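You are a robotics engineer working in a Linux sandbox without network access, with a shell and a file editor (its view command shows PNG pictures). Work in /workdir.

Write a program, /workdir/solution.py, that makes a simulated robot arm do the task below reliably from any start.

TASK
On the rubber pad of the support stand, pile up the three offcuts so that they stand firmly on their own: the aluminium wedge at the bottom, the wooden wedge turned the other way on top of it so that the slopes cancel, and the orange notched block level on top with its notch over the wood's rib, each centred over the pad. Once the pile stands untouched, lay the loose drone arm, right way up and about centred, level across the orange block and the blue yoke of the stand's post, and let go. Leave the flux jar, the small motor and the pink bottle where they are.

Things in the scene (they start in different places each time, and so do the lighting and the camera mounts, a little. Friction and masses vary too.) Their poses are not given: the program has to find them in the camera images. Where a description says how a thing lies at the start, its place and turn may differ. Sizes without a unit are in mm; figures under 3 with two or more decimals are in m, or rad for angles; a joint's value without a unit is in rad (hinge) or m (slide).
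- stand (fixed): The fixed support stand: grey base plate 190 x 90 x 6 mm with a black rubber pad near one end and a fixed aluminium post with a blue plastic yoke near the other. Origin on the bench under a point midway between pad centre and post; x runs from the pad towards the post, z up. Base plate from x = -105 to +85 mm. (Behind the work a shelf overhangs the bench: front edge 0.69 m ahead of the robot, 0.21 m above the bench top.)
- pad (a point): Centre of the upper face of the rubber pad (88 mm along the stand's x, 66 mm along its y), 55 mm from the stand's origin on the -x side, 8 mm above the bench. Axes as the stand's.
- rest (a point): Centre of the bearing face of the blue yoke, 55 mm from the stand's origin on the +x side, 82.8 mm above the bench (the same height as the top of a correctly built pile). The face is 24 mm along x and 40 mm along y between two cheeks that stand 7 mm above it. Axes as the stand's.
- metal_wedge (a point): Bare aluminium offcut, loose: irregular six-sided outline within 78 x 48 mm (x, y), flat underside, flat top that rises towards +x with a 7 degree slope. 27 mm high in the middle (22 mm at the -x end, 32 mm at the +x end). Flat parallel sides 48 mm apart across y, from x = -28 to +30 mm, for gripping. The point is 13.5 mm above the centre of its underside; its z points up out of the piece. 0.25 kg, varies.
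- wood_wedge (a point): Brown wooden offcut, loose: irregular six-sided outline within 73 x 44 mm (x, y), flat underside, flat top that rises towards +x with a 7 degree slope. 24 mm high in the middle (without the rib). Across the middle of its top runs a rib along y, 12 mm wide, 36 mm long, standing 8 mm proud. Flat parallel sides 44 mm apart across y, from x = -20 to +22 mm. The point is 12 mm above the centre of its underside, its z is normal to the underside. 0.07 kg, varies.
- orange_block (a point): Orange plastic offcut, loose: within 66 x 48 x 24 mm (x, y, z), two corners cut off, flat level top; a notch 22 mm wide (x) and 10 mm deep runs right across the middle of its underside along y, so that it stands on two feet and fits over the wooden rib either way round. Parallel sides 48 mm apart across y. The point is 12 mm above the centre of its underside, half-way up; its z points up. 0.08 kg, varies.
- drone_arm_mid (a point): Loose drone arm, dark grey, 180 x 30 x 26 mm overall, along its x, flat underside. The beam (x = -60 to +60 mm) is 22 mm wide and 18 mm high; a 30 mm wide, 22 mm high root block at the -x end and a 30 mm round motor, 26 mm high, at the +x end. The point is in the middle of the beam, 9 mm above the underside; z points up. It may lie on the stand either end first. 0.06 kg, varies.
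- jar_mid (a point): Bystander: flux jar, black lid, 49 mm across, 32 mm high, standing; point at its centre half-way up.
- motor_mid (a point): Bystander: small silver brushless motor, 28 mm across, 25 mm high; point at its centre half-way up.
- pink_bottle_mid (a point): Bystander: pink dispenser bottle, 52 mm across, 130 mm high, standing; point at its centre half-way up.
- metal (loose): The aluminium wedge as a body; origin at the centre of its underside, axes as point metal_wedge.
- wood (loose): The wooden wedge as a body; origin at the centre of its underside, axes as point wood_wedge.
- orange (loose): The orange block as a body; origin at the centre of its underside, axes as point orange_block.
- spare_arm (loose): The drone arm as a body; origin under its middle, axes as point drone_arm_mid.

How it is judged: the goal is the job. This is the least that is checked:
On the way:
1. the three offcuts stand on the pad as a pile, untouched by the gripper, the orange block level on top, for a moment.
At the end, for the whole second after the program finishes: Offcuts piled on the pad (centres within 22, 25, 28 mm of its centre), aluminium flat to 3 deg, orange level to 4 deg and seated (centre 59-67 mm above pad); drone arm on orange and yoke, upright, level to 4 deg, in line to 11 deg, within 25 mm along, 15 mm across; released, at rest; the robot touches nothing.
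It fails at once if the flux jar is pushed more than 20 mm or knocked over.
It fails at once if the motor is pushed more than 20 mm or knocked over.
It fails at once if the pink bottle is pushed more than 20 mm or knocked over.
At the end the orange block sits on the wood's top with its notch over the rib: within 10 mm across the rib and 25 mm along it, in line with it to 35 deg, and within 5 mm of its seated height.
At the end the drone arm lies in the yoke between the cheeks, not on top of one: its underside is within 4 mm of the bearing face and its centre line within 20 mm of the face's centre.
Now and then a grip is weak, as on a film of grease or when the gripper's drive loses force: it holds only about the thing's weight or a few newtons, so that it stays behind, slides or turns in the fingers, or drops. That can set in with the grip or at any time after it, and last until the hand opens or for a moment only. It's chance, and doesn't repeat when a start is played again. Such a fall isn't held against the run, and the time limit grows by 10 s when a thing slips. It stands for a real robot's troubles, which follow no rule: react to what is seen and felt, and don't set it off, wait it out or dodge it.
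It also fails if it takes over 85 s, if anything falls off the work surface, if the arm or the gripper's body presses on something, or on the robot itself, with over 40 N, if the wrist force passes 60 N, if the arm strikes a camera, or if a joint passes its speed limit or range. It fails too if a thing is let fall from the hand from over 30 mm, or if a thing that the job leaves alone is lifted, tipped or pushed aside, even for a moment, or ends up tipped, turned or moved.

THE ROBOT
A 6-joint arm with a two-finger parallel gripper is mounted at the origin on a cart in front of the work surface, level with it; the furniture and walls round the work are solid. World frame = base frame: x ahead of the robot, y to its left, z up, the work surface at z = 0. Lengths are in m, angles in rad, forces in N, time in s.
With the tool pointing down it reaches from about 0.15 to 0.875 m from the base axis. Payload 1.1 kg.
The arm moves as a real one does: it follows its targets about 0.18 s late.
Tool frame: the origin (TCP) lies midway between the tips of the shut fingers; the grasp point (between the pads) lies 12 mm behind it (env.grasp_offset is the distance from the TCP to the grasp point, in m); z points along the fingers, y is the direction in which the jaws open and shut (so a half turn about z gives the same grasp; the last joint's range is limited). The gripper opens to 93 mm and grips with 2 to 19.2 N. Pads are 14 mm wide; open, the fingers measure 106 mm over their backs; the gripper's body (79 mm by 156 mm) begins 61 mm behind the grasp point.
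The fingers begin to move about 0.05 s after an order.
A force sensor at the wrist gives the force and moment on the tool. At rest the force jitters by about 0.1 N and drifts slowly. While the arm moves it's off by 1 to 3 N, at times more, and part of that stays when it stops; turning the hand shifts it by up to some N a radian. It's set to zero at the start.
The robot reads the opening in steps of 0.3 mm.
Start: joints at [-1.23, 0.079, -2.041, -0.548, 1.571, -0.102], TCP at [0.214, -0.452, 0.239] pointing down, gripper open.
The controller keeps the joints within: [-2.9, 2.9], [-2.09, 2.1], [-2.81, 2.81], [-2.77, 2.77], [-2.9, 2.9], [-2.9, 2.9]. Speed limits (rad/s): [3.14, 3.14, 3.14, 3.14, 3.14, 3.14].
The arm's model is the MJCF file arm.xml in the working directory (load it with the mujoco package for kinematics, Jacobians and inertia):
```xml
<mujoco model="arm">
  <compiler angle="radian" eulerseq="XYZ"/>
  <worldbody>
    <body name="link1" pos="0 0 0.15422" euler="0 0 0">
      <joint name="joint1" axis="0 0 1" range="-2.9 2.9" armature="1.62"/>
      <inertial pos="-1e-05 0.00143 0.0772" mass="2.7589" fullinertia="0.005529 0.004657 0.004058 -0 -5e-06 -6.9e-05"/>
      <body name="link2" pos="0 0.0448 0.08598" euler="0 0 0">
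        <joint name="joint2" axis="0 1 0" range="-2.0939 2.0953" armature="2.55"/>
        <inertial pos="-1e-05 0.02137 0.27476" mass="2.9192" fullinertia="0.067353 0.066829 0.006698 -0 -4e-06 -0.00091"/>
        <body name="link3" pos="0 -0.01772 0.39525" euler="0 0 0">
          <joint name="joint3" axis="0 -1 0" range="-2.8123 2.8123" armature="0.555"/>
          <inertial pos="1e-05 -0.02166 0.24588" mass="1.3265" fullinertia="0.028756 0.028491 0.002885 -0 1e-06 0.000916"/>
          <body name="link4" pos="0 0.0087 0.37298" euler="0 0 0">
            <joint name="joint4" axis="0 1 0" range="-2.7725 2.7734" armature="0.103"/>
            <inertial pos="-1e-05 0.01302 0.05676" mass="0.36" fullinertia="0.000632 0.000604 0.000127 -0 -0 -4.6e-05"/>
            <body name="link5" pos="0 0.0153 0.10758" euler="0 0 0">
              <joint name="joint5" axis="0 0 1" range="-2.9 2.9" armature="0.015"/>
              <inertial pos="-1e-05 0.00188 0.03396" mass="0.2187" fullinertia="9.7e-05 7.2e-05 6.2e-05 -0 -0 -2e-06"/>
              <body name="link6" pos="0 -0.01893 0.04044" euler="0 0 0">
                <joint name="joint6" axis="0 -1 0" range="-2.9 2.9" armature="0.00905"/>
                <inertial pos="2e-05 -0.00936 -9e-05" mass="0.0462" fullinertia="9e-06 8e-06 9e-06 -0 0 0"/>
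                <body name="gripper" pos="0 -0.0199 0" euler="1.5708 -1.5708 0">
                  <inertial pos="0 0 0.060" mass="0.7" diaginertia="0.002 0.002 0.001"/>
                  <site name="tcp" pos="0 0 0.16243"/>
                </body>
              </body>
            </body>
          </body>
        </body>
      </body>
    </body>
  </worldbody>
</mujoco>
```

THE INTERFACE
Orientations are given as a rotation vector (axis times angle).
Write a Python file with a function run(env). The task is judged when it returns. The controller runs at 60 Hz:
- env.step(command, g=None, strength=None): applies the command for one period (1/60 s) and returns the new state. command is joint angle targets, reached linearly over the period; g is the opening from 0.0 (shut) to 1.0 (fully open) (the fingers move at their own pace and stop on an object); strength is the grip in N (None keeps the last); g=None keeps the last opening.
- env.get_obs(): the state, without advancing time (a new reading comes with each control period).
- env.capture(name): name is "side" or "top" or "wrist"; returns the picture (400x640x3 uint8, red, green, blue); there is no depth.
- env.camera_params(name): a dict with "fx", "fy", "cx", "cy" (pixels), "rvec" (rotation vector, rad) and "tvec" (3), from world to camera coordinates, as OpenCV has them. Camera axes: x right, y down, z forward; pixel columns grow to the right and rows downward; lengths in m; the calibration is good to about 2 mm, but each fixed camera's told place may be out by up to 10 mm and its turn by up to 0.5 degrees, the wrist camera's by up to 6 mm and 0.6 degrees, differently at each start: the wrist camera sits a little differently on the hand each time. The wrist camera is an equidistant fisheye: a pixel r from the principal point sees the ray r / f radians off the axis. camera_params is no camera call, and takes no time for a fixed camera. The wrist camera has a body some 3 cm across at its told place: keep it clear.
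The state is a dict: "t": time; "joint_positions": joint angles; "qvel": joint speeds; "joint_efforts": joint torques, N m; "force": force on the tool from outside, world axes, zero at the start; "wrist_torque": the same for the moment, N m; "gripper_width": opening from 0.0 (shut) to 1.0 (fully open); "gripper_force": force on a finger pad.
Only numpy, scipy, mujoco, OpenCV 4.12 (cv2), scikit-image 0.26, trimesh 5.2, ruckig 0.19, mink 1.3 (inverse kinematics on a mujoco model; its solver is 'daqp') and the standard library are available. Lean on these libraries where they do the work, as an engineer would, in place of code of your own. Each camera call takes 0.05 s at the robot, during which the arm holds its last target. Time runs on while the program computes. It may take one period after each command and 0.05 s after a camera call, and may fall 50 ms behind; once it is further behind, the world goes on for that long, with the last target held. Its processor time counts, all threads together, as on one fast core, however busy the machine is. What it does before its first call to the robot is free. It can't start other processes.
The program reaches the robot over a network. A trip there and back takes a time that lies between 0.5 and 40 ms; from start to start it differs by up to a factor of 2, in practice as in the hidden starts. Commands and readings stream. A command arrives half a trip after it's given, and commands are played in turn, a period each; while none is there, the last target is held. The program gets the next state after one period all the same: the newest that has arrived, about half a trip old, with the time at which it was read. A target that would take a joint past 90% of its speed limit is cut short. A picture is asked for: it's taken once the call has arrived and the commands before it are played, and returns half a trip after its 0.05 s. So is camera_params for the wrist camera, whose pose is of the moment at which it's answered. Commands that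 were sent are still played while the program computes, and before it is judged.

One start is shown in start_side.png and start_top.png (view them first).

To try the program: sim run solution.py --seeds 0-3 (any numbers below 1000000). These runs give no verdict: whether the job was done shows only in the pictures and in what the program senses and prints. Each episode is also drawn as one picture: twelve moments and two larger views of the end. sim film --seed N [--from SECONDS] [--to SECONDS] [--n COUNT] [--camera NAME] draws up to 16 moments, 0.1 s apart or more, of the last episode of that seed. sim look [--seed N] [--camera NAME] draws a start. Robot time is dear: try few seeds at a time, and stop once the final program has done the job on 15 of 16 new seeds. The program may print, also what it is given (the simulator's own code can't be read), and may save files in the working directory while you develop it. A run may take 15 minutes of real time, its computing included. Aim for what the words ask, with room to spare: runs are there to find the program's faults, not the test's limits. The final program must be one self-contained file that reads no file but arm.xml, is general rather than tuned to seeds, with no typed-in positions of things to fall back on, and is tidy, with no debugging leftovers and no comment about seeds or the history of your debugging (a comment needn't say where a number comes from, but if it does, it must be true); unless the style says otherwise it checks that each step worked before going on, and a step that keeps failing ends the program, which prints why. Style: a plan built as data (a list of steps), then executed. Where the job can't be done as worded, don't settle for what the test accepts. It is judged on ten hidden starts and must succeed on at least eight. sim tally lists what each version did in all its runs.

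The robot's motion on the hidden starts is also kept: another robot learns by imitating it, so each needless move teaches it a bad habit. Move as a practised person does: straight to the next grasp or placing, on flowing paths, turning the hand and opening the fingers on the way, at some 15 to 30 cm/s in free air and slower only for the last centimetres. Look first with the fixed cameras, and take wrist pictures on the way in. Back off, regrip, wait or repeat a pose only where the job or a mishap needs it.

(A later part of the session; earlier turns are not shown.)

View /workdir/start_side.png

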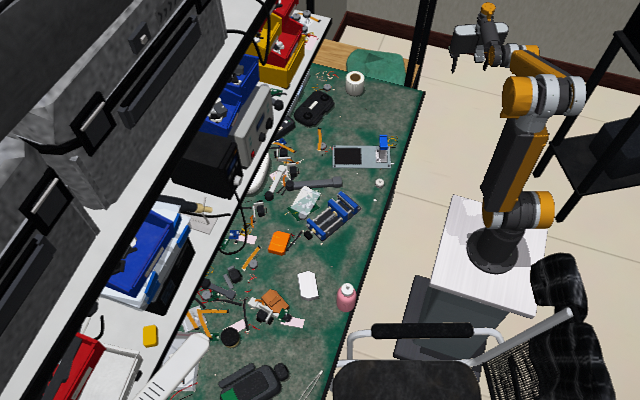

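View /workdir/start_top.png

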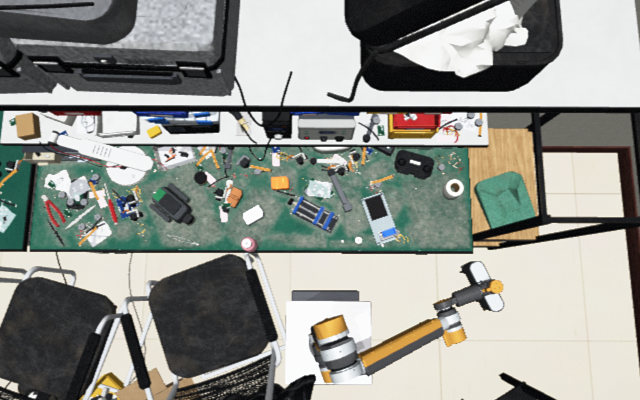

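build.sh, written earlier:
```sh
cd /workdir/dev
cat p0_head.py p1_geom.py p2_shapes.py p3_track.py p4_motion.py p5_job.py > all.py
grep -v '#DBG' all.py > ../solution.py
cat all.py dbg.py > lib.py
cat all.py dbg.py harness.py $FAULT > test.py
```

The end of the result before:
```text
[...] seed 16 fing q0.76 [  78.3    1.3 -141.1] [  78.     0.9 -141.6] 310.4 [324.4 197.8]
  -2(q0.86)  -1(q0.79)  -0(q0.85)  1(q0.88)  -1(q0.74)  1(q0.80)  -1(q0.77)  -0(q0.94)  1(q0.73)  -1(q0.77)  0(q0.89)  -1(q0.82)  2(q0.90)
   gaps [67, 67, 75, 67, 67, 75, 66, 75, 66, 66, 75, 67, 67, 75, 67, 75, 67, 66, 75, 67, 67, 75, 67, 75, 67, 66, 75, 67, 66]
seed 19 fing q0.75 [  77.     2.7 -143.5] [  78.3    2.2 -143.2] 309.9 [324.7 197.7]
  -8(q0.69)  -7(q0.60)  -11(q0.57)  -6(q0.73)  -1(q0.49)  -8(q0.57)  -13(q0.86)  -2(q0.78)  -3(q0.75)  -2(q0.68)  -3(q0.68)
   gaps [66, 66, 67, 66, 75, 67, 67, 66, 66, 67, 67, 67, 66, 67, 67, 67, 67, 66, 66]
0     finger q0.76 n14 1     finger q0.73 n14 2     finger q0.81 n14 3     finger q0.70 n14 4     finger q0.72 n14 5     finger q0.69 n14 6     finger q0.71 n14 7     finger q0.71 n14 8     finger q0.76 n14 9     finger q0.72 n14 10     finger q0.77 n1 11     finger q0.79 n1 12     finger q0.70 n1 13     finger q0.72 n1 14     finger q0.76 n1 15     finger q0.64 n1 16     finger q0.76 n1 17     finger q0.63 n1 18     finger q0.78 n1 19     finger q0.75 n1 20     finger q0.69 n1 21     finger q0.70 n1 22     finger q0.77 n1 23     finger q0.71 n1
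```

```bash
cd /workdir; PYTHONPATH=dev python - <<'E'
from ed import *
ed('p1_geom','DARK = ','PINK = (Cue((1, -1, 0), 0.02, 0.5, 0.15),)\nDARK = ',
'''def ease(s):''','''def swing(a, b):
    """Rotation vector of the shortest turn from direction a to direction b."""
    return unit(np.cross(a, b)) * np.arccos(np.clip(a @ b, -1, 1))


def angle_between(A, B):
    return np.arccos(np.clip(((A[:3, :3] * B[:3, :3]).sum() - 1) / 2, -1, 1))


def ramp(value, zero, one):
    return np.clip((value - zero) / (one - zero), 0, 1)


def ease(s):''','    s = np.clip(s, 0, 1)\n','')
ed('p2_shapes','''def ramp(value, zero, one):
    return np.clip((value - zero) / (one - zero), 0, 1)


''','','''    "metal": [Prism''','''    "bottle": [Prism(disc(0, 26.4), 0, 76, PINK, spacing=4), Prism(disc(0, 18), 76, 125)],
    "metal": [Prism''',
'''WIDTHS = {"metal": 0.048, "wood": 0.044, "orange": 0.048, "drone arm": 0.022}
''','''CORNERS = {name: np.concatenate([part.corners for part in parts]) for name, parts in SHAPES.items()}
MIDDLES = {"metal": 0.0135 * Z, "wood": 0.012 * Z, "orange": 0.012 * Z, "drone arm": 0.009 * Z}
LOOSE = list(MIDDLES)
# Pairs of parallel faces to grip, as (normal, distance apart): the sides, then the ends.
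FACES = {
    "metal": [(Y, 0.048), (rot(0.09 * Z) @ X, 0.0765)],
    "wood": [(Y, 0.044), (rot(0.077 * Z) @ X, 0.0712)],
    "orange": [(Y, 0.048), (X, 0.066)],
    "drone arm": [(Y, 0.022)],
}
''','FULL_OPENING =','''# The soldering iron's lead is part of the furniture: a stiff loop hanging in front of the shelf.
LEAD = np.array([(690, 212, 265), (680, 222, 205), (673, 232, 160), (668, 245, 115), (674, 264, 78),
                 (696, 288, 70), (730, 298, 100), (728, 272, 158), (700, 270, 210)]) * MM
LEAD = np.concatenate([np.linspace(a, b, 4, False) for a, b in zip(LEAD, LEAD[1:])])
FULL_OPENING =''',
'''        "orange": ramp(r - b''','''        "mat": (0.35 * red + 0.65 * blue < -0.045) * (red < 0.08) * (light < 0.4) * on_bench,
        "orange": ramp(r - b''',
'''        self.rule_out(BENCH[i, j])
        return pose(BENCH[i, j], self.YAWS[k] * Z)
''','''        self.rule_out(BENCH[i, j])
        return pose(BENCH[i, j], self.YAWS[k] * Z)

    def room(self, loose):
        """Map of the distance to the nearest clutter, leaving out the `loose` things (name: pose)."""
        clutter = np.uint8(~self.maps[0.016][0]["mat"])
        for name, T in loose.items():
            outline = cv2.convexHull(np.int32(np.round((apply(T, CORNERS[name]) - BENCH[0, 0])[:, 1::-1] / CELL)))
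            cv2.fillConvexPoly(clutter, outline, 0)
            cv2.polylines(clutter, [outline], True, 0, 3)
        clutter = cv2.morphologyEx(clutter, cv2.MORPH_OPEN, np.ones((3, 3), np.uint8))
        return cv2.distanceTransform(1 - clutter, cv2.DIST_L2, 5) * CELL
''')

between('p3_track','class Fit(','    def rides','''class Fit(NamedTuple):
    start: np.ndarray  # the pose it began from
    step: np.ndarray  # correction to the camera (11 numbers) and to that pose (6)
    cov: np.ndarray
    hits: float  # outline points that lie on an edge
    count: int  # outline points in view

    @property
    def quality(self):
        return self.hits / max(self.count, 30)

    @property
    def pose(self):
        return self.start @ pose(self.step[11:14], self.step[14:])


def spread(mm, degrees):
    """Covariance of a pose, from standard deviations along and about its own axes."""
    return np.diag(np.r_[np.ones(3) * mm * MM, np.radians(np.ones(3) * degrees)] ** 2)


def in_axes_of(T, cov):
    """A covariance given in the parent's axes, as seen from the pose T."""
    R = np.kron(np.eye(2), T[:3, :3])
    return R.T @ cov @ R


# How far a pose may be off: in the world's axes, and in the tool's for a held thing.
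STILL = spread(0, 0)
NUDGED = spread((1.2, 1.2, 0.1), (0.05, 0.05, 1.2))
SEATED = spread((1.2, 1.2, 0.5), (0.3, 0.3, 1.2))
ROUGH = spread((10, 10, 0.3), (0.15, 0.15, 8))
TUMBLED = spread(6, 6)
GRIPPED = spread((1.2, 0.4, 0.5), (0.2, 0.4, 0.6))
SLIPPED = spread((6, 0.5, 6), (0.5, 8, 0.5))


class Tracker:
    """Kalman filter over the things' poses and the wrist camera.

    The camera's part of the state is its mount (6), focal length, centre (2), its
    delay, and the further delay of the newest picture.
    """

    def __init__(self, camera, mount):
        self.camera, self.mount, self.delays = camera, mount, np.zeros(2)
        self.slots = {name: np.arange(6) + 11 + 6 * k for k, name in enumerate([*SHAPES, "fingers"])}
        self.cov = block_diag(spread(3.5, 0.35), np.diag([0.006, 1, 1, 0.008, 0.005]) ** 2, np.eye(6 * len(self.slots)))
        self.poses = {}  # in the world; the held thing's in the tool frame
        self.held = None
        self.quality = dict.fromkeys(SHAPES, 0.0)  # of the last accepted fit
        self.sureness = dict.fromkeys(SHAPES, 0.0)  # evidence that it is not turned end for end

    def reset(self, slot, cov):
        self.cov[slot], self.cov[:, slot] = 0, 0
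        self.cov[np.ix_(slot, slot)] = cov

    def new_picture(self):
        self.delays = self.delays * (1, 0)
        self.reset([10], 0.005 ** 2)

    def put(self, name, T, cov):
        self.poses[name] = T
        self.reset(self.slots[name], in_axes_of(T, cov))

    def guess(self, name, T):
        self.put(name, T, ROUGH)
        self.quality[name] = self.sureness[name] = 0.0

''')
ed('p3_track','''        return inverse(self.mount if self.rides(name) else view.hand @ self.mount)''','''        if self.rides(name):
            return inverse(self.mount)
        return inverse(view.hand @ pose(*view.twist * self.delays.sum()) @ self.mount)''',
'''        index = np.r_[:9, self.slots[name]]
        # Four more unknowns hold for this picture only: the hand's place and the moment of exposure.
        prior = np.diag(np.r_[np.zeros(9), slack, np.full(3, 0.3 * MM), 0.003] ** 2)
        prior[:15, :15] += self.cov[np.ix_(index, index)]
        information = stiffness = np.linalg.inv(prior)
        jitter = np.zeros((6, 4))
        if not self.rides(name):
            turn, (velocity, spin) = self.mount[:3, :3], view.twist
            jitter[:3, :3] = np.eye(3)
            jitter[:, 3] = np.r_[(velocity + np.cross(spin, self.mount[:3, 3])) @ turn, spin @ turn]
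        step = np.zeros(19)
''','''        index = np.r_[:11, self.slots[name]]
        # Three more unknowns, for this fit only, allow for error in the hand's place.
        prior = block_diag(self.cov[np.ix_(index, index)], np.eye(3) * (0.3 * MM) ** 2)
        prior[11:17, 11:17] += in_axes_of(T, slack)
        information = stiffness = np.linalg.inv(prior)
        moves_camera = np.zeros((6, 20))
        moves_camera[:, :6] = np.eye(6)
        if not self.rides(name):
            turn, (velocity, spin) = self.mount[:3, :3], view.twist
            moves_camera[:, 9:11] = np.r_[(velocity + np.cross(spin, self.mount[:3, 3])) @ turn, spin @ turn][:, None]
            moves_camera[:3, 17:] = np.eye(3)
        step = np.zeros(20)
''','T @ pose(step[9:12], step[12:15]), step[:6] + jitter @ step[15:]','T @ pose(step[11:14], step[14:17]), moves_camera @ step',
'step[:15]','step[:17]','[:15, :15]','[:17, :17]',
'''            by_mount, own = -np.c_[pull, np.cross(p, pull)], pull @ seen[:3, :3]
            J = np.c_[by_mount, (radial * normal).sum(1), normal, own, np.cross(point, own), by_mount @ jitter]
''','''            own = pull @ seen[:3, :3]
            J = -np.c_[pull, np.cross(p, pull)] @ moves_camera
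            J[:, 6], J[:, 7:9], J[:, 11:14], J[:, 14:17] = (radial * normal).sum(1), normal, own, np.cross(point, own)
''','np.r_[:9,','np.r_[:11,','''        for other, T in self.poses.items():''','''        self.delays = self.delays + step[9:11]
        for other, T in self.poses.items():''','FINGER_PLANE, np.zeros(6)','FINGER_PLANE, STILL',
'beyond=other.cues == part.cues','beyond=other.cues == part.cues or name == "bottle"')
between('p3_track','    def either_way',None,'''    def either_way(self, view, name, T, slack):
        """The fit at T or turned end for end, whichever the evidence so far favours, and that evidence."""
        evidence = self.sureness[name]
        if name in LOOSE and evidence < 70:
            play = slack + (GRIPPED if name == self.held else NUDGED)
            same, turned = (self.fit(view, name, start, play) for start in (T, T @ HALF_TURN))
            evidence += (same.hits - turned.hits) * ramp(max(same.quality, turned.quality), 0.3, 0.8)
            if evidence < 0:
                return turned, -evidence
        return self.fit(view, name, T, slack), evidence

    def in_view(self, view, name):
        distance = np.linalg.norm((self.to_camera(view, name) @ self.poses[name])[:3, 3])
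        near = distance < (0.65 if name == "stand" else 0.4)
        return near and len(self.outline(view, name, self.poses[name])[0]) > (60 if name in LOOSE and not self.quality[name] else 35)

    def update(self, view, name):
        """Refine a resting thing's pose. A generator, so that the work can be spread over several periods."""
        if name == self.held or not self.in_view(view, name):
            return
        fit = None
        if self.quality[name]:
            fit, sureness = self.either_way(view, name, self.poses[name], STILL if name == "stand" else NUDGED / 6)
        if fit is None or max(fit.quality, self.quality[name]) < 0.6:
            turns = [0] if name == "bottle" else np.linspace(-1, 1, 11) * (0.18 if name in ("stand", "drone arm") else 0.55)
            found = []
            for result in self.search(view, name, [self.poses[name] @ pose(rotvec=a * self.poses[name][2, :3]) for a in turns], 0.027):
                found.append(result)
                if len(found) % 5 == 1:
                    yield
            fresh = self.either_way(view, name, best_of(found)[0], ROUGH)
            if fit is None or fresh[0].quality > fit.quality + 0.05:
                fit, sureness = fresh
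        debug(self, view, name, fit, sureness)  #DBG
        if fit.quality > 0.33 and fit.hits > 20:
            self.accept(name, fit)
            self.sureness[name] = sureness
        yield

    def settle_fit(self, view, name, T, slack):
        """A fit that may have far to go."""
        return self.fit(view, name, self.fit(view, name, T, slack, (12, 8, 5)).pose, slack)

    def confirm(self, view, name, doubt=False):
        """Whether a held or placed thing is seen at or near its expected pose; if it has shifted, follow it."""
        T, held = self.poses[name], name == self.held
        fit, sureness = self.either_way(view, name, T, STILL)
        if doubt or fit.quality < 0.8:
            starts = [T]
            if held and fit.quality < 0.45:
                swung = [pose(-0.01 * Z, a * Y) @ pose(0.01 * Z) @ T for a in np.linspace(-0.7, 0.7, 11)]
                starts += best_of(self.search(view, name, swung, 0.018, (X, Z)), 2)
            moved = max((self.settle_fit(view, name, start, SLIPPED if held else TUMBLED) for start in starts),
                        key=lambda f: f.quality)
            if moved.quality > max(0.5, fit.quality + (0.03 if doubt else 0.15)):
                note("  SHIFTED", name, fit.quality, moved.quality)  #DBG
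                fit, sureness = moved, self.sureness[name]
        debug(self, view, name, fit, sureness)  #DBG
        if fit.quality > 0.25:
            self.accept(name, fit)
            self.sureness[name] = sureness
        return fit.quality > 0.25

    def relocate(self, view, name, likely):
        """Find a thing that has fallen, near the first of some `likely` poses, on whichever face it lies."""
        self.guess(name, likely[0])
        yaws = np.arange(0, np.pi, 0.07 if name == "drone arm" else 0.175)
        tiles = [pose(likely[0][:3, 3] * (1, 1, 0) + (dx, dy, 0), yaw * Z)
                 for dx in (-0.06, 0, 0.06) for dy in (-0.06, 0, 0.06) for yaw in yaws]
        flat = best_of(self.search(view, name, tiles, 0.032, pitch=0.004), 8)
        # Flat and upright on the bench is by far the commonest, so such fits get a head start.
        fits = [(self.settle_fit(view, name, T @ way, ROUGH), 0.12) for T in flat[:3] for way in BOTH_WAYS]
        fits += [(self.settle_fit(view, name, T @ way, slack), bonus) for T in likely for way in BOTH_WAYS
                 for slack, bonus in ((ROUGH, 0.12), (TUMBLED, 0.02))]
        if max(fit.quality for fit, _ in fits) < 0.75:
            eye = (view.hand @ self.mount)[:3, 3]
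            middles = [apply(T, MIDDLES[name]) for T in flat]
            middles = [middles[0]] + [m for m in middles if np.linalg.norm(m - middles[0]) > 0.03][:1]
            for face in (0 * X, np.pi * X, np.pi / 2 * X, -np.pi / 2 * X, np.pi / 2 * Y, -np.pi / 2 * Y):
                for floor in 0, 0.025, 0.05:
                    starts = []
                    for yaw in np.r_[yaws, yaws + np.pi]:
                        T = resting(name, rot(yaw * Z) @ rot(face), (0, 0), floor)
                        height = apply(T, MIDDLES[name])[2]
                        starts += [pose((m + (eye - m) * (height - m[2]) / (eye - m)[2]) * (1, 1, 0)) @ T for m in middles]
                    for T in best_of(self.search(view, name, starts, 0.02, pitch=0.004), 3):
                        fits.append((self.settle_fit(view, name, T, 4 * TUMBLED), 0.0 if face.any() else 0.03))
                        if not floor:
                            fits.append((self.settle_fit(view, name, T, ROUGH), 0.07))
        fits = [(fit, bonus) for fit, bonus in fits if apply(fit.pose, CORNERS[name])[:, 2].min() > -0.006]
        fit = max(fits, key=lambda f: f[0].hits / max(f[0].count, 60) + f[1])[0]
        debug(self, view, name, fit, 0)  #DBG
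        note("  RELOCATED", fit.quality, fit.pose[:3, 3], fit.pose[:3, 2])  #DBG
        if fit.quality > 0.38 and fit.hits > 25:
            self.accept(name, fit)
        return self.quality[name] > 0


def best_of(scored, count=1):
    return [item for _, item in sorted(scored, key=lambda pair: -pair[0])[:count]]


def resting(name, R, middle, floor=0.0):
    """The pose with rotation R whose middle is over a place and whose lowest corner is at height `floor`."""
    T = np.eye(4)
    T[:3, :3] = R
    T[:3, 3] = *(middle[:2] - (R @ MIDDLES[name])[:2]), floor - (CORNERS[name] @ R[2]).min()
    return T

''')
ed('p1_geom','HALF_TURN = pose(rotvec=np.pi * Z)\n','HALF_TURN = pose(rotvec=np.pi * Z)\nBOTH_WAYS = (np.eye(4), HALF_TURN)\n')
ed('p0_head','from scipy.ndimage','from scipy.linalg import block_diag\nfrom scipy.ndimage','import deque','import Counter, deque')
ed('dbg','fit.start @ pose(fit.step[9:12], fit.step[12:15])','fit.pose','    P = tr.outline','    tr = __import__("copy").copy(tr); tr.delays = tr.delays + fit.step[9:11]\n    P = tr.outline')

between('p4_motion','def hand_points','class Path','''# The hand as rounded blocks in the tool frame (mm): x, half length along y, radius, z from, z to.
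HAND_BLOCKS = np.array([(0, 52, 26, -160, -70),  # gripper body
                        (-32, 0, 25, -150, -70),  # its drive
                        (75, 0, 22, -162, -121),  # camera
                        (0, 0, 28, -235, -160)]) * MM  # wrist
FOREARM_RADIUS = 0.042


def hand_points():
    points = []
    for x, half, radius, top, bottom in HAND_BLOCKS:
        rim = [(x + u, v + np.copysign(half, v)) for u, v in disc(0, radius)]
        rim += [(x + side * radius, y) for side in (-1, 1) for y in np.arange(-half, half, 0.021)]
        points += [(*xy, z) for xy in rim for z in (top, bottom)]
    return np.array(points)


HAND = hand_points()


def finger_points(opening):
    back = opening / 2 + 0.009
    return np.array([(0, y, z) for y in np.linspace(-back, back, 5) for z in (0, -0.04)])


def forearm_of(place, pointing):
    """The wrist's centre, the forearm's direction and the normal of the arm's plane, from the link offsets."""
    wrist = place - 0.2013 * pointing
    bearing = np.arctan2(wrist[..., 1], wrist[..., 0]) - np.arcsin(0.0511 / np.hypot(wrist[..., 0], wrist[..., 1]))
    normal = np.stack([-np.sin(bearing), np.cos(bearing), 0 * bearing], -1)
    return wrist, unit(np.cross(pointing, normal)), normal


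def wrist_angle(T):
    """The last joint's angle for a hand pose."""
    forearm = forearm_of(T[:3, 3], T[:3, 2])[1]
    return np.arctan2(-T[:3, 1] @ forearm, T[:3, 0] @ forearm)


def to_waypoint(T):
    """A hand pose as place, lean and yaw; the yaw is unwrapped the way the last joint can turn."""
    lean = swing(-Z, T[:3, 2])
    roughly = np.arctan2(T[1, 3], T[0, 3]) - wrist_angle(T)
    return np.r_[T[:3, 3], lean, roughly + wrap(yaw_of(rot(-lean) @ T[:3, :3]) - roughly)]


def from_waypoint(w):
    return pose(w[:3], w[3:6]) @ pose(rotvec=w[6] * Z) @ DOWN


def frames(waypoints):
    """Places and rotation matrices of the hand at many waypoints."""
    R = Rotation.from_rotvec(waypoints[:, 3:6]).as_matrix() @ Rotation.from_rotvec(waypoints[:, 6:] * Z).as_matrix()
    return waypoints[:, :3], R @ DOWN[:3, :3]


def sweep(places, R, points):
    return points @ R.transpose(0, 2, 1) + places[:, None]


def forearm_points(places, R):
    wrist, along, normal = forearm_of(places, R[:, :, 2])
    return np.array([wrist - a * along - b * normal for a, b in ((0.05, 0), (0.1, 0), (0.148, 0), (0.148, 0.03))])


def clearance(points, posts):
    """Least distance from the points to upright cylinders, given as rows of x, y, radius, height."""
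    points = points.reshape(-1, 1, 3)
    aside = np.hypot(points[..., 0] - posts[:, 0], points[..., 1] - posts[:, 1]) - posts[:, 2]
    return np.maximum(aside, points[..., 2] - posts[:, 3]).min()


def arm_clearance(places, R, posts):
    return min(clearance(sweep(places, R, HAND), posts), clearance(forearm_points(places, R), posts) - FOREARM_RADIUS)


def lead_gap(places, R):
    """Distance from the hand to the hanging lead, for each pose."""
    p = ((LEAD - places[:, None]) @ R)[..., None]
    x, half, radius, top, bottom = HAND_BLOCKS.T
    aside = np.hypot(p[:, :, 0] - x, np.maximum(abs(p[:, :, 1]) - half, 0)) - radius
    return np.maximum(aside, np.maximum(top - p[:, :, 2], p[:, :, 2] - bottom)).min((1, 2))


def needed_lean(places, R):
    """How far the hand must lean towards the robot in each pose to stay clear of the shelf and the lead."""
    p = sweep(places, R, HAND)
    too_far = np.maximum(p[..., 0] - (SHELF_FRONT - 0.012), 0)
    level_with_shelf = ramp(p[..., 2], SHELF_HEIGHT - 0.035, SHELF_HEIGHT - 0.012)
    lean = (level_with_shelf * too_far / np.maximum(p[..., 2] - places[:, 2:], 0.07)).max(1)
    tight = np.flatnonzero(p[..., 0].max(1) > LEAD[:, 0].min() - 0.015)
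    for _ in range(12):
        if len(tight):
            leaned = Rotation.from_rotvec(np.outer(-lean[tight], Y)).as_matrix() @ R[tight]
            tight = tight[lead_gap(places[tight], leaned) < 0.012]
            lean[tight] += 0.05
    return lean


''')
ed('p4_motion','''            across = self.shape()[24:-24:2]
            if min(clearance(sweep(across, load), posts), clearance(sweep(across, HAND), posts[:1])) > 0.015:
                break
''','''            gaps = self.gaps(self.course()[20:-20:2], load, posts)
            if (gaps > needed).all():
                break
''','''        for self.height in np.arange(CRUISE_HEIGHT if far else 0, 0.22, 0.02):
''','''        self.height = 0
        # No path can keep further from things than its own ends do.
        needed = np.minimum(0.02, self.gaps(self.course()[[16, -17]], load, posts) - 0.003)
        for self.height in np.arange(CRUISE_HEIGHT if far else 0.015, 0.22, 0.02):
''','''        far =''','''        far =''')
between('p4_motion','    def shape(self)','    def time_it','''    @staticmethod
    def gaps(waypoints, load, posts):
        at = frames(waypoints)
        return np.array([clearance(sweep(*at, load), posts), arm_clearance(*at, posts[posts[:, 3] > 0.07])])

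    def course(self):
        a, b = self.start[:3], self.goal[:3]
        span = np.linalg.norm((b - a)[:2])
        bend = min(0.035, span / 3)
        a_up = np.r_[a[:2], max(a[2] + self.rise, self.height - 0.08)]
        b_up = np.r_[b[:2], max(b[2] + self.drop, self.height - 0.08)]
        a_top = np.r_[a[:2], max(self.height, a_up[2] + (bend if self.rise else 0))]
        b_top = np.r_[b[:2], max(self.height, b_up[2] + bend)]
        share = min(0.45, 0.14 / (span + 1e-9))
        a_out, b_in = a_top + share * (b_top - a_top), b_top - share * (b_top - a_top)
        for point in a_out, b_in:
            point[0] -= max(0, point[0] - CRUISE_REACH) * ramp(span, 0.1, 0.3)
        handle = unit(b_in - a_out) * share * span * 0.6
        place = np.concatenate([bezier(16, a, a_up), bezier(24, a_up, (a_up + 3 * a_top) / 4, a_out - handle, a_out),
                                bezier(40, a_out, b_in),
                                bezier(24, b_in, b_in + handle, (b_up + 3 * b_top) / 4, b_up), bezier(16, b_up, b), [b]])
        arc = arc_length(place) + 1e-4 * np.arange(len(place))
        trim = min(0.03, (arc[-17] - arc[16]) / 5)
        turned = ramp(arc, arc[16] + trim / 2, arc[-17] - trim)
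        turned = gaussian_filter1d((turned + ease(turned)) / 2, 2, mode="nearest")
        return np.c_[place, self.start[3:] + np.outer(turned, (self.goal - self.start)[3:])]

    def shape(self):
        waypoints = self.course()
        arc = arc_length(waypoints[:, :3])
        lean = gaussian_filter1d(maximum_filter1d(needed_lean(*frames(waypoints)), 9), 3)
        waypoints[:, 4] -= lean * ease(ramp(np.minimum(arc, arc[-1] - arc), 0, 0.03))
        return waypoints

''')
ed('p4_motion','class Path:','''def bezier(count, *points):
    return BPoly(np.array(points)[:, None], [0, 1])(np.linspace(0, 1, count, False))


def arc_length(places):
    return np.r_[0, np.cumsum(np.linalg.norm(np.diff(places, axis=0), axis=1))]


class Path:''','GRIP = 19','CRUISE_REACH = 0.56  # up to here the hand can turn freely in front of the shelf\nGRIP = 19','WRIST_RANGE = 2.78\n\n','WRIST_RANGE = 2.78\n',
'''        before = self.state
''','''        before = self.env.get_obs()
''','''    def look(self):''','''    def halt(self):
        """Stop short: the lagging arm is held back instead of running on to its last target."""
        self.step(self.forward(self.state["joint_positions"] + 0.12 * self.state["qvel"]))

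    def look(self):''')
ed('p0_head','import CubicH','import BPoly, CubicH')
E
cat > dev/p5_job.py <<'E'

# --------------------------------------------------------------------- job

IMPOSSIBLE = 25  # cost from which a hand pose is not attempted
# How far a placed thing may be from its seat: along x, y, z (mm), in turn and in tilt (degrees).
TOLERANCES = {"metal": (10, 10, 3, 30, 2.5), "wood": (9, 9, 3.5, 12, 2.5),
              "orange": (6, 10, 3.5, 20, 3), "drone arm": (12, 7, 3, 5, 3)}


class Option(NamedTuple):
    cost: float
    hand: np.ndarray
    width: float = 0.0


def cheapest(options, extra_cost):
    """The option with the least sum of its own and the extra cost; it is returned with that sum."""
    best = Option(np.inf, None)
    for option in sorted(options, key=lambda o: o.cost):
        if option.cost < best.cost:
            best = min(best, option._replace(cost=option.cost + extra_cost(option.hand)), key=lambda o: o.cost)
    return best


class Scene:
    """What is where, and which hand poses suit it."""

    def __init__(self, tracker, grasp_offset):
        self.tracker, self.poses, self.grasp_offset = tracker, tracker.poses, grasp_offset
        self.offset = np.eye(4)  # takes places from the fixed cameras' map to the world
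        self.room_map = None
        self.placed = []

    def room(self, places):
        """Distance from places on the bench to the nearest clutter."""
        cell = np.round((places - self.offset[:3, 3] - BENCH[0, 0])[..., :2] / CELL).astype(int)
        cell = np.clip(cell, 0, np.array(self.room_map.shape) - 1)
        return self.room_map[cell[..., 0], cell[..., 1]]

    def posts(self, but):
        """Cylinders round the bottle, the yoke and every loose thing but one."""
        rows = [(*self.poses["bottle"][:2, 3], BOTTLE_RADIUS + (0 if self.tracker.quality["bottle"] else 0.008), BOTTLE_HEIGHT)]
        rows += [(*apply(self.poses["stand"], np.array([0.055, y, 0]))[:2], 0.016, 0.09) for y in (-0.014, 0.014)]
        for name in LOOSE:
            if name != but:
                top = apply(self.poses[name], CORNERS[name])[:, 2].max()
                xs, radius = (np.linspace(-0.075, 0.075, 5), 0.02) if name == "drone arm" else ((-0.015, 0.015), 0.028)
                rows += [(*apply(self.poses[name], MIDDLES[name] + x * X)[:2], radius, top) for x in xs]
        return np.array(rows)

    def seats(self, name):
        """The poses in which a thing belongs."""
        def on_slope(wedge, height):
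            return self.poses[wedge] @ pose(height * Z, -WEDGE * Y)

        if name == "wood":
            return [on_slope("metal", 0.027) @ pose(0.002 * X) @ HALF_TURN]
        if name == "orange":
            return [on_slope("wood", 0.024) @ way for way in BOTH_WAYS]
        return [self.poses["stand"] @ pose(PAD_CENTRE if name == "metal" else REST_HEIGHT * Z) @ way for way in BOTH_WAYS]

    def is_seated(self, name):
        for seat in self.seats(name):
            T = inverse(seat) @ self.poses[name]
            errors = np.r_[T[:3, 3] / MM, np.degrees([yaw_of(T), np.linalg.norm(swing(Z, T[:3, 2]))])]
            if T[0, 0] > 0: note("  seat", errors.round(1), "on stand", ((inverse(self.poses["stand"]) @ self.poses[name])[:3, 3] * 1e3).round(1))  #DBG
            if (abs(errors) < TOLERANCES[name]).all():
                return True
        return False

    def is_next(self, name):
        """Whether a thing is due and lies so that it can go straight to its seat."""
        return name == LOOSE[len(self.placed)] and self.poses[name][2, 2] > 0.85

    def parking(self, name, T):
        """Poses on the nearest clear patch of bench: upright, or on its side if it is upside down now."""
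        upright = T[2, 2] > 0.85
        spots = BENCH[::2, ::2].reshape(-1, 3)
        spots = spots[(spots[:, 0] < CRUISE_REACH) & (abs(spots[:, 1]) < 0.45)]
        posts = self.posts(name)
        posts[0, 2] += 0.05
        posts = np.r_[posts, [(*apply(self.poses["stand"], x * X)[:2], 0.058, 0) for x in (-0.065, -0.01, 0.045)]]
        reach, needed = ((-0.07, 0, 0.07), 0.04) if name == "drone arm" else ((0,), 0.06 if upright else 0.09)
        lack = 0
        for at in (spots + x * T[:3, 0] for x in reach):
            known = (np.linalg.norm(at[:, None, :2] - posts[:, :2], axis=2) - posts[:, 2]).min(1)
            lack = np.maximum(lack, needed - np.minimum(self.room(at), known))
        spot = spots[np.argmin(np.linalg.norm((spots - T[:3, 3])[:, :2], axis=1) + 15 * lack)]
        ups = [T[:3, 2]] if T[2, 2] > -0.5 else [T[:3, 1], -T[:3, 1]]
        yaws = [0] if name == "drone arm" else np.arange(8) * np.pi / 4
        return [resting(name, rot(yaw * Z) @ rot(swing(up, Z)) @ T[:3, :3], spot) for up in ups for yaw in yaws]

    def grasps(self, name):
        """Hand poses across a pair of the thing's faces, from above or tilted about the jaws' axis."""
        T, options = self.poses[name], []
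        middle = apply(T, MIDDLES[name])
        middle[2] = max(middle[2], apply(T, CORNERS[name])[:, 2].min() + self.grasp_offset + 0.0035)
        for ends, (normal, width) in enumerate(FACES[name]):
            across = T[:3, :3] @ normal
            if abs(across[2]) < 0.7:
                tips = middle + np.outer((-1, 1), across) * (width / 2 + 0.016)
                cost = ends * (2.2 + 4 * ramp(self.room(tips).min(), 0.014, 0.004))
                for y in across, -across:
                    z = unit(y * y[2] - Z)
                    frame = np.r_[np.c_[np.cross(y, z), y, z, middle], [(0, 0, 0, 1)]]
                    options += [Option(cost + 6 * abs(tilt), frame @ pose(rotvec=tilt * Y) @ pose(self.grasp_offset * Z), width)
                                for tilt in np.linspace(-0.8, 0.8, 9)]
        return options

    @staticmethod
    def awkwardness(T, posts):
        """Cost of coming down to a hand pose that is near the wrist's limit or near something solid."""
        places, R = T[:3, 3] + np.outer((0, 0.015, 0.04, 0.07), Z), np.tile(T[:3, :3], (4, 1, 1))
        over = abs(wrist_angle(T)) - WRIST_RANGE
        lowest = min(apply(T, HAND)[:, 2].min() - 0.02, forearm_points(places, R)[..., 2].min() - FOREARM_RADIUS - 0.065)
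        return (10 * ramp(over, -0.08, 0.02) + 500 * max(0, over - 0.03)
                + 1300 * max(0, 0.02 - arm_clearance(places[:1], R[:1], posts))
                + 1000 * max(0, -lowest) + 100 * max(0, T[2, 2] + 0.66)
                + needed_lean(places, R) @ (250, 40, 4, 4))

    def release(self, name, start, grip, seats):
        """The best hand pose in which to let go of a thing held with `grip` (the hand in the thing's frame)."""
        posts = self.posts(name)
        options = [Option(abs(wrist_angle(seat @ grip) - wrist_angle(start)), seat @ grip) for seat in seats]
        if name == "metal" and len(seats) == 2 and self.tracker.sureness["wood"] > 5:
            options = [option._replace(cost=option.cost + self.wood_turn(seat, option.hand))
                       for option, seat in zip(options, seats)]
        return cheapest(options, lambda T: self.awkwardness(T, posts))

    def wood_turn(self, metal, hand):
        """The way the metal lies fixes the way the wood must lie; this is the turning that will take."""
        angles = np.array([[wrist_angle(T) for T in (hand, self.poses["wood"] @ way @ DOWN, metal @ HALF_TURN @ way @ DOWN)]
                           for way in BOTH_WAYS])
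        return (abs(np.diff(angles)).sum(1) + 2.5 * (abs(angles[:, 1:]).max(1) > WRIST_RANGE)).min()

    def grasp_cost(self, name, hand, seats):
        """Cost of taking a thing with this hand pose and putting it down, whichever way it may prove to lie."""
        unsure = name == "wood" and self.tracker.sureness[name] < 15
        onward = [self.release(name, hand, inverse(self.poses[name] @ way) @ hand, seats).cost for way in BOTH_WAYS[:1 + unsure]]
        return self.awkwardness(hand, self.posts(name)) + min(np.mean(onward), min(onward) + 5)


class Job:
    """The steps of the plan. Each raises Mishap if it does not work."""

    def __init__(self, env):
        self.env, self.robot = env, Robot(env)
        camera = Camera(env.camera_params("wrist"), fisheye=True)
        self.tracker = Tracker(camera, inverse(self.robot.hand) @ camera.pose)
        self.scene = Scene(self.tracker, env.grasp_offset)
        self.poses = self.tracker.poses
        self.home = self.robot.target
        self.backlog = iter(())  # picture work that is done a little at a time while moving
        self.width = 0.0  # of the grip in use
        self.taken_from = None  # pose of the last thing picked up
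        self.weakened = False  # the grip in use has lost force at some time
        self.strays = set()  # things that are no longer where they were last seen
        self.misses = []  # places where a thing was looked for in vain

    # ---- seeing

    def look(self):
        self.backlog = iter(())
        view = self.robot.look()
        note("  look", self.robot.state["t"], view.hand[:3, 3])  #DBG
        self.tracker.new_picture()
        return view

    def glance(self, *names):
        """Take a wrist picture; fit the held thing and `names` at once, and the rest while moving on."""
        view, tracker = self.look(), self.tracker
        if tracker.held:
            tracker.confirm(view, tracker.held, self.weakened)
        for name in names:
            list(tracker.update(view, name))
        self.backlog = (None for name in SHAPES if name not in names for _ in tracker.update(view, name))

    # ---- moving

    def follow(self, path, until=0.0, pace=1.0, firm=False):
        """Move along a path until so much of it is left. With `firm`, a weakening grip ends the move."""
        while path.left > until if until else not path.done:
            next(self.backlog, None)
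            self.robot.step(path.advance(pace))
            self.feel()
            if firm and self.weakened and path.left > 0.1:
                self.robot.halt()
                raise Mishap(f"the grip on the {self.tracker.held} went weak")

    def brake(self, path):
        for pace in np.linspace(1, 0, 10):
            self.robot.step(path.advance(pace))
        self.robot.settle(0.003)

    def feel(self):
        robot, held = self.robot, self.tracker.held
        if held and robot.state["gripper_force"] < 0.6 * GRIP:
            self.weakened = True
        if held and robot.opening < self.width - 0.008:
            robot.halt()
            self.let_go(held)
            self.strays.add(held)
            raise Mishap(f"the {held} slipped out of the fingers")
        if np.linalg.norm(robot.force) > (16 if held else 9):
            robot.step(pose(0.005 * unit(robot.force)) @ robot.hand)
            robot.settle()
            raise Mishap("the hand bumped into something")

    def let_go(self, name):
        self.robot.jaws = self.width + 0.022
        self.tracker.put(name, self.robot.hand @ self.poses[name], SEATED)
        self.tracker.held = None

    def move(self, goal, rise=0.0):
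        load = finger_points(self.robot.jaws)
        self.follow(Path(self.robot.target, goal, rise, 0, load, self.scene.posts(self.tracker.held), 0.05))
        self.robot.settle(0.003)

    def rise_needed(self, name, goal):
        """How far to lift straight up before heading for a goal."""
        at = self.robot.target
        if np.linalg.norm((goal - at)[:2, 3]) < 0.008 and angle_between(at, goal) < 0.25:
            return 0.0
        posts = self.scene.posts(self.tracker.held)
        near = posts[(np.linalg.norm(posts[:, :2] - at[:2, 3], axis=1) < 0.04), 3]
        return max(0.0, max([0.035, *near]) + 0.012 - at[2, 3])

    def approach(self, name, seats):
        """Bring the open fingers down round a thing. Returns False, at rest, if it has to be thought over."""
        robot, scene = self.robot, self.scene

        def choose(start):
            return cheapest([o._replace(cost=o.cost + abs(wrist_angle(o.hand) - wrist_angle(start))) for o in scene.grasps(name)],
                            lambda T: scene.grasp_cost(name, T, seats))

        grasp = choose(robot.target)
        if grasp.hand is None or grasp.cost > IMPOSSIBLE + 15:
            raise Mishap(f"the {name} lies where the hand cannot take it")
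        expected = scene.grasp_cost(name, grasp.hand, seats)
        rise = self.rise_needed(name, grasp.hand)
        drop = np.clip((robot.target - grasp.hand)[2, 3] + rise, 0, 0.045)
        if np.linalg.norm((robot.target - grasp.hand)[:2, 3]) > 0.008:
            drop = 0.045
        jaws = min(grasp.width + 0.022, FULL_OPENING)
        path = Path(robot.target, grasp.hand, rise, drop, finger_points(max(jaws, robot.jaws)), scene.posts(name), 0.035)
        note("  path", path.height, "cost", grasp.cost, "w", grasp.width, "lean", np.linalg.norm(path.goal[3:6]))  #DBG
        if rise:
            self.follow(path, max(path.left - rise - 0.04, drop))
        robot.jaws, self.width = jaws, grasp.width
        for mark in 0.5, 0.28, 0.15, 0.07, 0.04:
            if mark < path.left - 0.015 and (mark > 0.05 or self.tracker.quality[name] < 0.6):
                self.follow(path, mark)
                self.glance(name)
                grasp = min(scene.grasps(name), key=lambda o: angle_between(o.hand, grasp.hand), default=grasp)
                if scene.grasp_cost(name, grasp.hand, seats) > expected + 5:
                    grasp = choose(grasp.hand)
                    expected = scene.grasp_cost(name, grasp.hand, seats)
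                if not path.aim(grasp.hand):
                    self.brake(path)
                    return False
        if not self.tracker.quality[name]:
            self.brake(path)
            self.strays.add(name)
            raise Mishap(f"the wrist camera does not show the {name} where it was expected")
        self.follow(path)
        robot.settle(0.0035)
        return True

    def carry(self, name, seats, firm):
        """Take the held thing to one of `seats()` and lower it until it bears; says whether it is down."""
        robot, scene = self.robot, self.scene
        release = scene.release(name, robot.target, inverse(self.poses[name]), seats())
        if firm and release.cost > IMPOSSIBLE + 10:
            raise Mishap(f"the {name} cannot be put in its place as it is held")
        load = apply(self.poses[name], np.concatenate([part.samples[::8, 0] for part in SHAPES[name]]))
        rise = self.rise_needed(name, release.hand)
        drop = 0.025 if rise or firm else np.clip((robot.target - release.hand)[2, 3], 0, 0.025)
        path = Path(robot.target, release.hand, rise, drop, np.r_[load, finger_points(self.width)], scene.posts(name), 0.006)
        note("  path", path.height, "cost", release.cost)  #DBG
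        for mark in (max(path.left - 0.11, 0.14), 0.14, 0.04) if firm else ():
            if mark < path.left - 0.015:
                self.follow(path, mark, firm=firm)
                self.glance("stand", *scene.placed[-1:])
                goals = [seat @ inverse(self.poses[name]) for seat in seats()]
                goal = min(goals, key=lambda T: angle_between(T, release.hand))
                if scene.awkwardness(goal, scene.posts(name)) > IMPOSSIBLE + 10 or not path.aim(goal):
                    self.brake(path)
                    return False
        self.follow(path, 0.03 if self.weakened else 0.018)
        early = self.touch_down(path, 0.005 if firm else 0.001)
        note("  touch", robot.state["t"], early * 1e3)  #DBG
        if firm and early > 0.003:
            self.tracker.confirm(self.look(), name, doubt=True)
            if ((robot.hand @ self.poses[name]) - seats()[0])[2, 3] > 0.004 and not self.weakened:
                self.move(pose(0.03 * Z) @ robot.target)
                self.glance("stand", *scene.placed[-1:])
                return False
        return True

    def touch_down(self, path, overrun):
        """Lower the held thing until it bears; returns how far above the expected height that was."""
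        robot = self.robot
        unloaded = np.median(list(robot.forces)[-8:], 0)[2]
        while robot.hand[2, 3] - path.goal[2] > -overrun:
            robot.step(pose(-0.006 * PERIOD * Z) @ robot.target if path.done else path.advance(0.7 if self.weakened else 1))
            if robot.force[2] - unloaded > 1.5 or robot.target[2, 3] < path.goal[2] - 0.012:
                break
            unloaded += 0.03 * (robot.force[2] - unloaded)
            self.feel()
        robot.step(pose(((robot.hand - robot.target)[2, 3] + 0.3 * MM) * Z) @ robot.target)
        return robot.hand[2, 3] - path.goal[2]

    def release(self, name):
        self.let_go(name)
        if not self.robot.hold_until(lambda: self.robot.opening > self.width + 0.01, 1.5):
            raise Mishap("the fingers did not open")

    # ---- steps

    def survey(self, _):
        """Find everything with the fixed cameras; the wrist camera's view of the stand shows their offset."""
        overview = Overview(self.env)
        found = {name: overview.find(name) for name in overview.LOOKS}
        self.scene.room_map = overview.room({name: found[name] for name in LOOSE})
        self.tracker.guess("stand", found["stand"])
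        view = self.look()
        self.tracker.calibrate(view)
        list(self.tracker.update(view, "stand"))
        self.scene.offset = pose((self.poses["stand"] - found.pop("stand"))[:3, 3] * (1, 1, 0))
        for name, T in found.items():
            self.tracker.guess(name, self.scene.offset @ T)

    def pick(self, name):
        robot, scene = self.robot, self.scene
        seats = scene.seats(name) if scene.is_next(name) else scene.parking(name, self.poses[name])
        if not any(self.approach(name, seats) for _ in range(3)):
            raise Mishap(f"found no way to take the {name}")
        robot.jaws = 0
        robot.hold_until(lambda: robot.state["gripper_force"] > 0.7 * GRIP, 0.5)
        note("  grip", robot.opening * 1e3, robot.state["gripper_force"])  #DBG
        if abs(robot.opening - self.width) > 0.004 or robot.state["gripper_force"] < 0.6 * GRIP:
            robot.jaws = self.width + 0.022
            self.strays.add(name)
            raise Mishap(f"the fingers did not close firmly on the {name}")
        # The jaws have squared and centred it.
        T = inverse(robot.hand) @ self.poses[name]
        middle = apply(T, MIDDLES[name])
        normal = max((side * T[:3, :3] @ n for n, _ in FACES[name] for side in (1, -1)), key=lambda n: n[1])
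        note("  off", middle * 1e3, np.degrees(swing(normal, Y)).round(1))  #DBG
        self.taken_from, self.weakened, self.backlog = self.poses[name], False, iter(())
        self.tracker.put(name, pose(middle * (1, 0, 1), swing(normal, Y)) @ pose(-middle) @ T, GRIPPED)
        self.tracker.held = name

    def place(self, name):
        if not any(self.carry(name, lambda: self.scene.seats(name), firm=True) for _ in range(3)):
            raise Mishap(f"the {name} does not go down into its place")
        self.release(name)
        self.scene.placed.append(name)

    def park(self, name):
        """Set the held thing down out of the way, or back where it lay if it has hardly left."""
        T = self.robot.hand @ self.poses[name]
        back = self.weakened and np.linalg.norm((T - self.taken_from)[:2, 3]) < 0.08
        seats = [self.taken_from @ way for way in BOTH_WAYS] if back else self.scene.parking(name, T)
        self.carry(name, lambda: seats, firm=False)
        self.release(name)
        self.strays.add(name)

    def check(self, name):
        """See that a released thing stands where it belongs."""
        if not self.tracker.confirm(self.look(), name, self.weakened):
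            self.strays.add(name)
        if name in self.strays or not all(self.scene.is_seated(each) for each in self.scene.placed):
            raise Mishap(f"the {name} does not stand as it should")

    def withdraw(self, _):
        self.move(pose(0.06 * Z) @ self.robot.target)

    def find_again(self, name):
        """Look for a stray thing from where the hand is, then from higher up, then with the fixed cameras."""
        robot, T = self.robot, self.poses[name]
        likely = [T] + [seat for seat in self.scene.seats(name)[:1] if np.linalg.norm((seat - T)[:2, 3]) < 0.04]
        low = apply(T, CORNERS[name])[:, 2].min() < 0.004
        if low and self.tracker.confirm(self.look(), name) and self.tracker.quality[name] > 0.55:
            return
        if robot.target[2, 3] < max(0.075, likely[-1][2, 3] + 0.04 if likely[1:] else 0):
            self.move(pose(0.05 * Z) @ robot.target)
        if self.tracker.relocate(self.look(), name, likely):
            return
        if self.misses:
            self.misses.append(T[:3, 3])
        self.move(self.home, 0.04)
        overview = Overview(self.env)
        for place in self.misses + [self.poses[other][:3, 3] for other in LOOSE if other != name]:
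            overview.rule_out(place - self.scene.offset[:3, 3], 0.035)
        self.tracker.guess(name, self.scene.offset @ overview.find(name))
        self.misses.append(self.home[:3, 3])

    def take_stock(self, name):
        """After a mishap: see how things stand and return the steps that are now needed."""
        scene, again = self.scene, Step(Job.take_stock, name)
        if scene.room_map is None:
            return PLAN
        if self.tracker.held:
            return [Step(Job.park, self.tracker.held), again]
        self.robot.hold_until(lambda: abs(self.robot.state["qvel"]).max() < 0.03 and self.robot.opening > self.width + 0.01, 0.8)
        if scene.placed and scene.placed[-1] not in self.strays:
            view, top = self.look(), scene.placed[-1]
            if self.tracker.in_view(view, top) and not self.strays and not self.tracker.confirm(view, top):
                self.strays.add(top)
        for stray in [each for each in LOOSE if each in self.strays]:
            self.find_again(stray)
            self.strays.remove(stray)
        scene.placed = list(takewhile(scene.is_seated, LOOSE))
        if scene.placed == LOOSE:
            return PLAN[-2:]
        due, pad = LOOSE[len(scene.placed)], apply(self.poses["stand"], PAD_CENTRE)
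        in_the_way = [each for each in LOOSE[len(scene.placed) + 1:] if np.linalg.norm(self.poses[each][:2, 3] - pad[:2]) < 0.06]
        if in_the_way or not scene.is_next(due):
            first = max(in_the_way, key=lambda each: self.poses[each][2, 3], default=due)
            return [Step(Job.pick, first), Step(Job.park, first), again]
        return PLAN[PLAN.index(Step(Job.pick, due)):]


class Step(NamedTuple):
    action: Callable
    thing: str


PLAN = [
    Step(Job.survey, "bench"),
    Step(Job.pick, "metal"), Step(Job.place, "metal"), Step(Job.check, "metal"),
    Step(Job.pick, "wood"), Step(Job.place, "wood"), Step(Job.check, "wood"),
    Step(Job.pick, "orange"), Step(Job.place, "orange"), Step(Job.check, "orange"),
    Step(Job.pick, "drone arm"), Step(Job.place, "drone arm"),
    Step(Job.withdraw, "drone arm"), Step(Job.check, "drone arm"),
]
TRIES = 5


def run(env):
    job, steps, tries = Job(env), deque(PLAN), Counter()
    reason = "it had no effect"
    while steps:
        step = steps.popleft()
        tries[step] += 1
        if tries[step] > TRIES * (3 if step.action is Job.take_stock else 1):
            print(f"Giving up on '{step.action.__name__} {step.thing}': {reason}.")
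            return
        note(step.action.__name__, step.thing, job.robot.state["t"])  #DBG
        try:
            steps = deque(step.action(job, step.thing) or steps)
        except Mishap as mishap:
            reason = mishap
            print(f"{job.robot.state['t']:.1f} s, {step.action.__name__}: {mishap}.")
            steps = deque([Step(Job.take_stock, step.thing)])
    print(f"Done after {job.robot.state['t']:.1f} s: the pile stands and the drone arm lies across it.")
E
PYTHONPATH=dev python - <<'E'
from ed import *
ed('p0_head','from typing','from itertools import takewhile\nfrom typing')
between('p4_motion','    def aim','    def advance','''    def aim(self, goal):
        """Correct the goal; refused if the change is too great to blend in."""
        goal = to_waypoint(goal)
        if np.linalg.norm((goal - self.goal)[3:]) > 0.65:
            return False
        self.goal = goal
        self.wanted = self.shape()
        return True

''')
ed('sum',"WIDTHS","LOOSE","elif 'path' in n:line+=' h'+n.split()[1]","elif 'path' in n:line+=' h'+' '.join(n.split()[1:])")
ed('p5_job','if T[0, 0] > 0: note','if T[0, 0] > 0 and name in self.placed[-1:]: note')
E
cat > dev/t_plan.py <<'E'
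# kinematics-only test of grasp choice and paths on perturbed layouts
import sys,pickle,time;sys.path.insert(0,'dev')
from lib import *
class Env:
    grasp_offset=.0115
    def __init__(s,d):s.d=d
    def capture(s,n):return s.d[n][0]
    def camera_params(s,n):return s.d[n][1]
    def get_obs(s):return s.d['obs']
    def step(s,q,g,f):return dict(s.d['obs'],joint_positions=q)
rng=np.random.default_rng(int(sys.argv[1]));rows=[];W=[]
for s in range(24):
  d=pickle.load(open(f'data/start_{s}.pkl','rb'));o=Overview(Env(d));F={n:o.find(n) for n in o.LOOKS};room=o.room({n:F[n] for n in LOOSE})
  for rep in range(3):
    j=Job(Env(d));sc=j.scene;r=j.robot;sc.room_map=room
    for n,T in F.items():
        if rep and n in LOOSE[:3]:T=pose(np.r_[rng.uniform(-.008,.008,2),0])@T@pose(rotvec=Z*rng.uniform(0,6.3))
        j.tracker.guess(n,T);j.tracker.sureness[n]=50;j.tracker.quality[n]=1
    def go(p,n,load,tag,cost,ct):
        q=[];Ts=[];err=0
        while not p.done:r.step(p.advance());q.append(r.joints);err=max(err,angle_between(r.hand,r.target))
        q=np.array(q+[q[-1]]*20);f=q.copy()
        for _ in range(2):
            for k in range(1,len(f)):f[k]=f[k-1]+.2*(f[k]-f[k-1])
        Ts=np.array([r.forward(a) for a in f]);at=Ts[:,:3,3],Ts[:,:3,:3];P=sweep(*at,HAND);po=sc.posts(n)
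        row=[lead_gap(*at).min(),np.maximum(.69-P[...,0],.21-P[...,2]).min(),arm_clearance(*at,po[:1]),arm_clearance(*at,po[1:]),clearance(sweep(*at,load),po[:1])]
        lean=np.linalg.norm(p.waypoints[:,3:6],axis=1).max();rows.append(row+[p.times[-1],abs(np.diff(q,axis=0)).max()*60,lean,p.height,ct])
        if min(row)<.008 or err>.02 or cost>18 or p.height>.2:print(s,rep,tag,n,(np.array(row)*1e3).round(),'cost %.1f h%.2f T%.1f lean%.2f err%.2f'%(cost,p.height,p.times[-1],lean,err),p.goal.round(2))
    for n in LOOSE:
        t=time.process_time();seats=sc.seats(n)
        g=cheapest([o_._replace(cost=o_.cost+abs(wrist_angle(o_.hand)-wrist_angle(r.target))) for o_ in sc.grasps(n)],lambda T:sc.grasp_cost(n,T,seats));W.append(g.width>.05)
        L=finger_points(g.width+.022);p=Path(r.target,g.hand,j.rise_needed(n,g.hand),.045,L,sc.posts(n),.035);go(p,n,L,'pick',g.cost,time.process_time()-t)
        j.poses[n]=inverse(g.hand)@j.poses[n];j.tracker.held=n;t=time.process_time()
        e=sc.release(n,r.target,inverse(j.poses[n]),seats);L=np.r_[apply(j.poses[n],np.concatenate([a.samples[::8,0] for a in SHAPES[n]])),finger_points(g.width)]
        p=Path(r.target,e.hand,j.rise_needed(n,e.hand),.025,L,sc.posts(n),.006);go(p,n,L,'place',e.cost,time.process_time()-t);j.poses[n]=e.hand@j.poses[n];j.tracker.held=None
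print('lead shelf bottle others load T qd lean h cpu');print(np.percentile(rows,[0,5,50,95,100],axis=0).round(3),np.mean(W))
E
sh dev/build.sh; export OMP_NUM_THREADS=1 OPENBLAS_NUM_THREADS=1; python dev/t_plan.py 0
```

```text
8 0 pick wood [160.  96.  17.  39.   7.] cost 2.4 h0.16 T3.4 lean0.20 err0.00 [ 0.4   0.38  0.   -0.15 -0.13  0.    2.27]
lead shelf bottle others load T qd lean h cpu
[[0.011 0.008 0.015 0.014 0.007 1.654 0.545 0.    0.095 0.004]
 [0.017 0.013 0.021 0.021 0.023 1.89  0.578 0.    0.095 0.004]
 [0.115 0.057 0.05  0.039 0.1   3.236 0.762 0.003 0.095 0.007]
 [0.314 0.131 0.374 0.066 0.422 4.082 1.407 0.49  0.135 0.039]
 [0.386 0.178 0.492 0.092 0.549 4.685 1.933 0.8   0.175 0.108]] 0.04861111111111111
```

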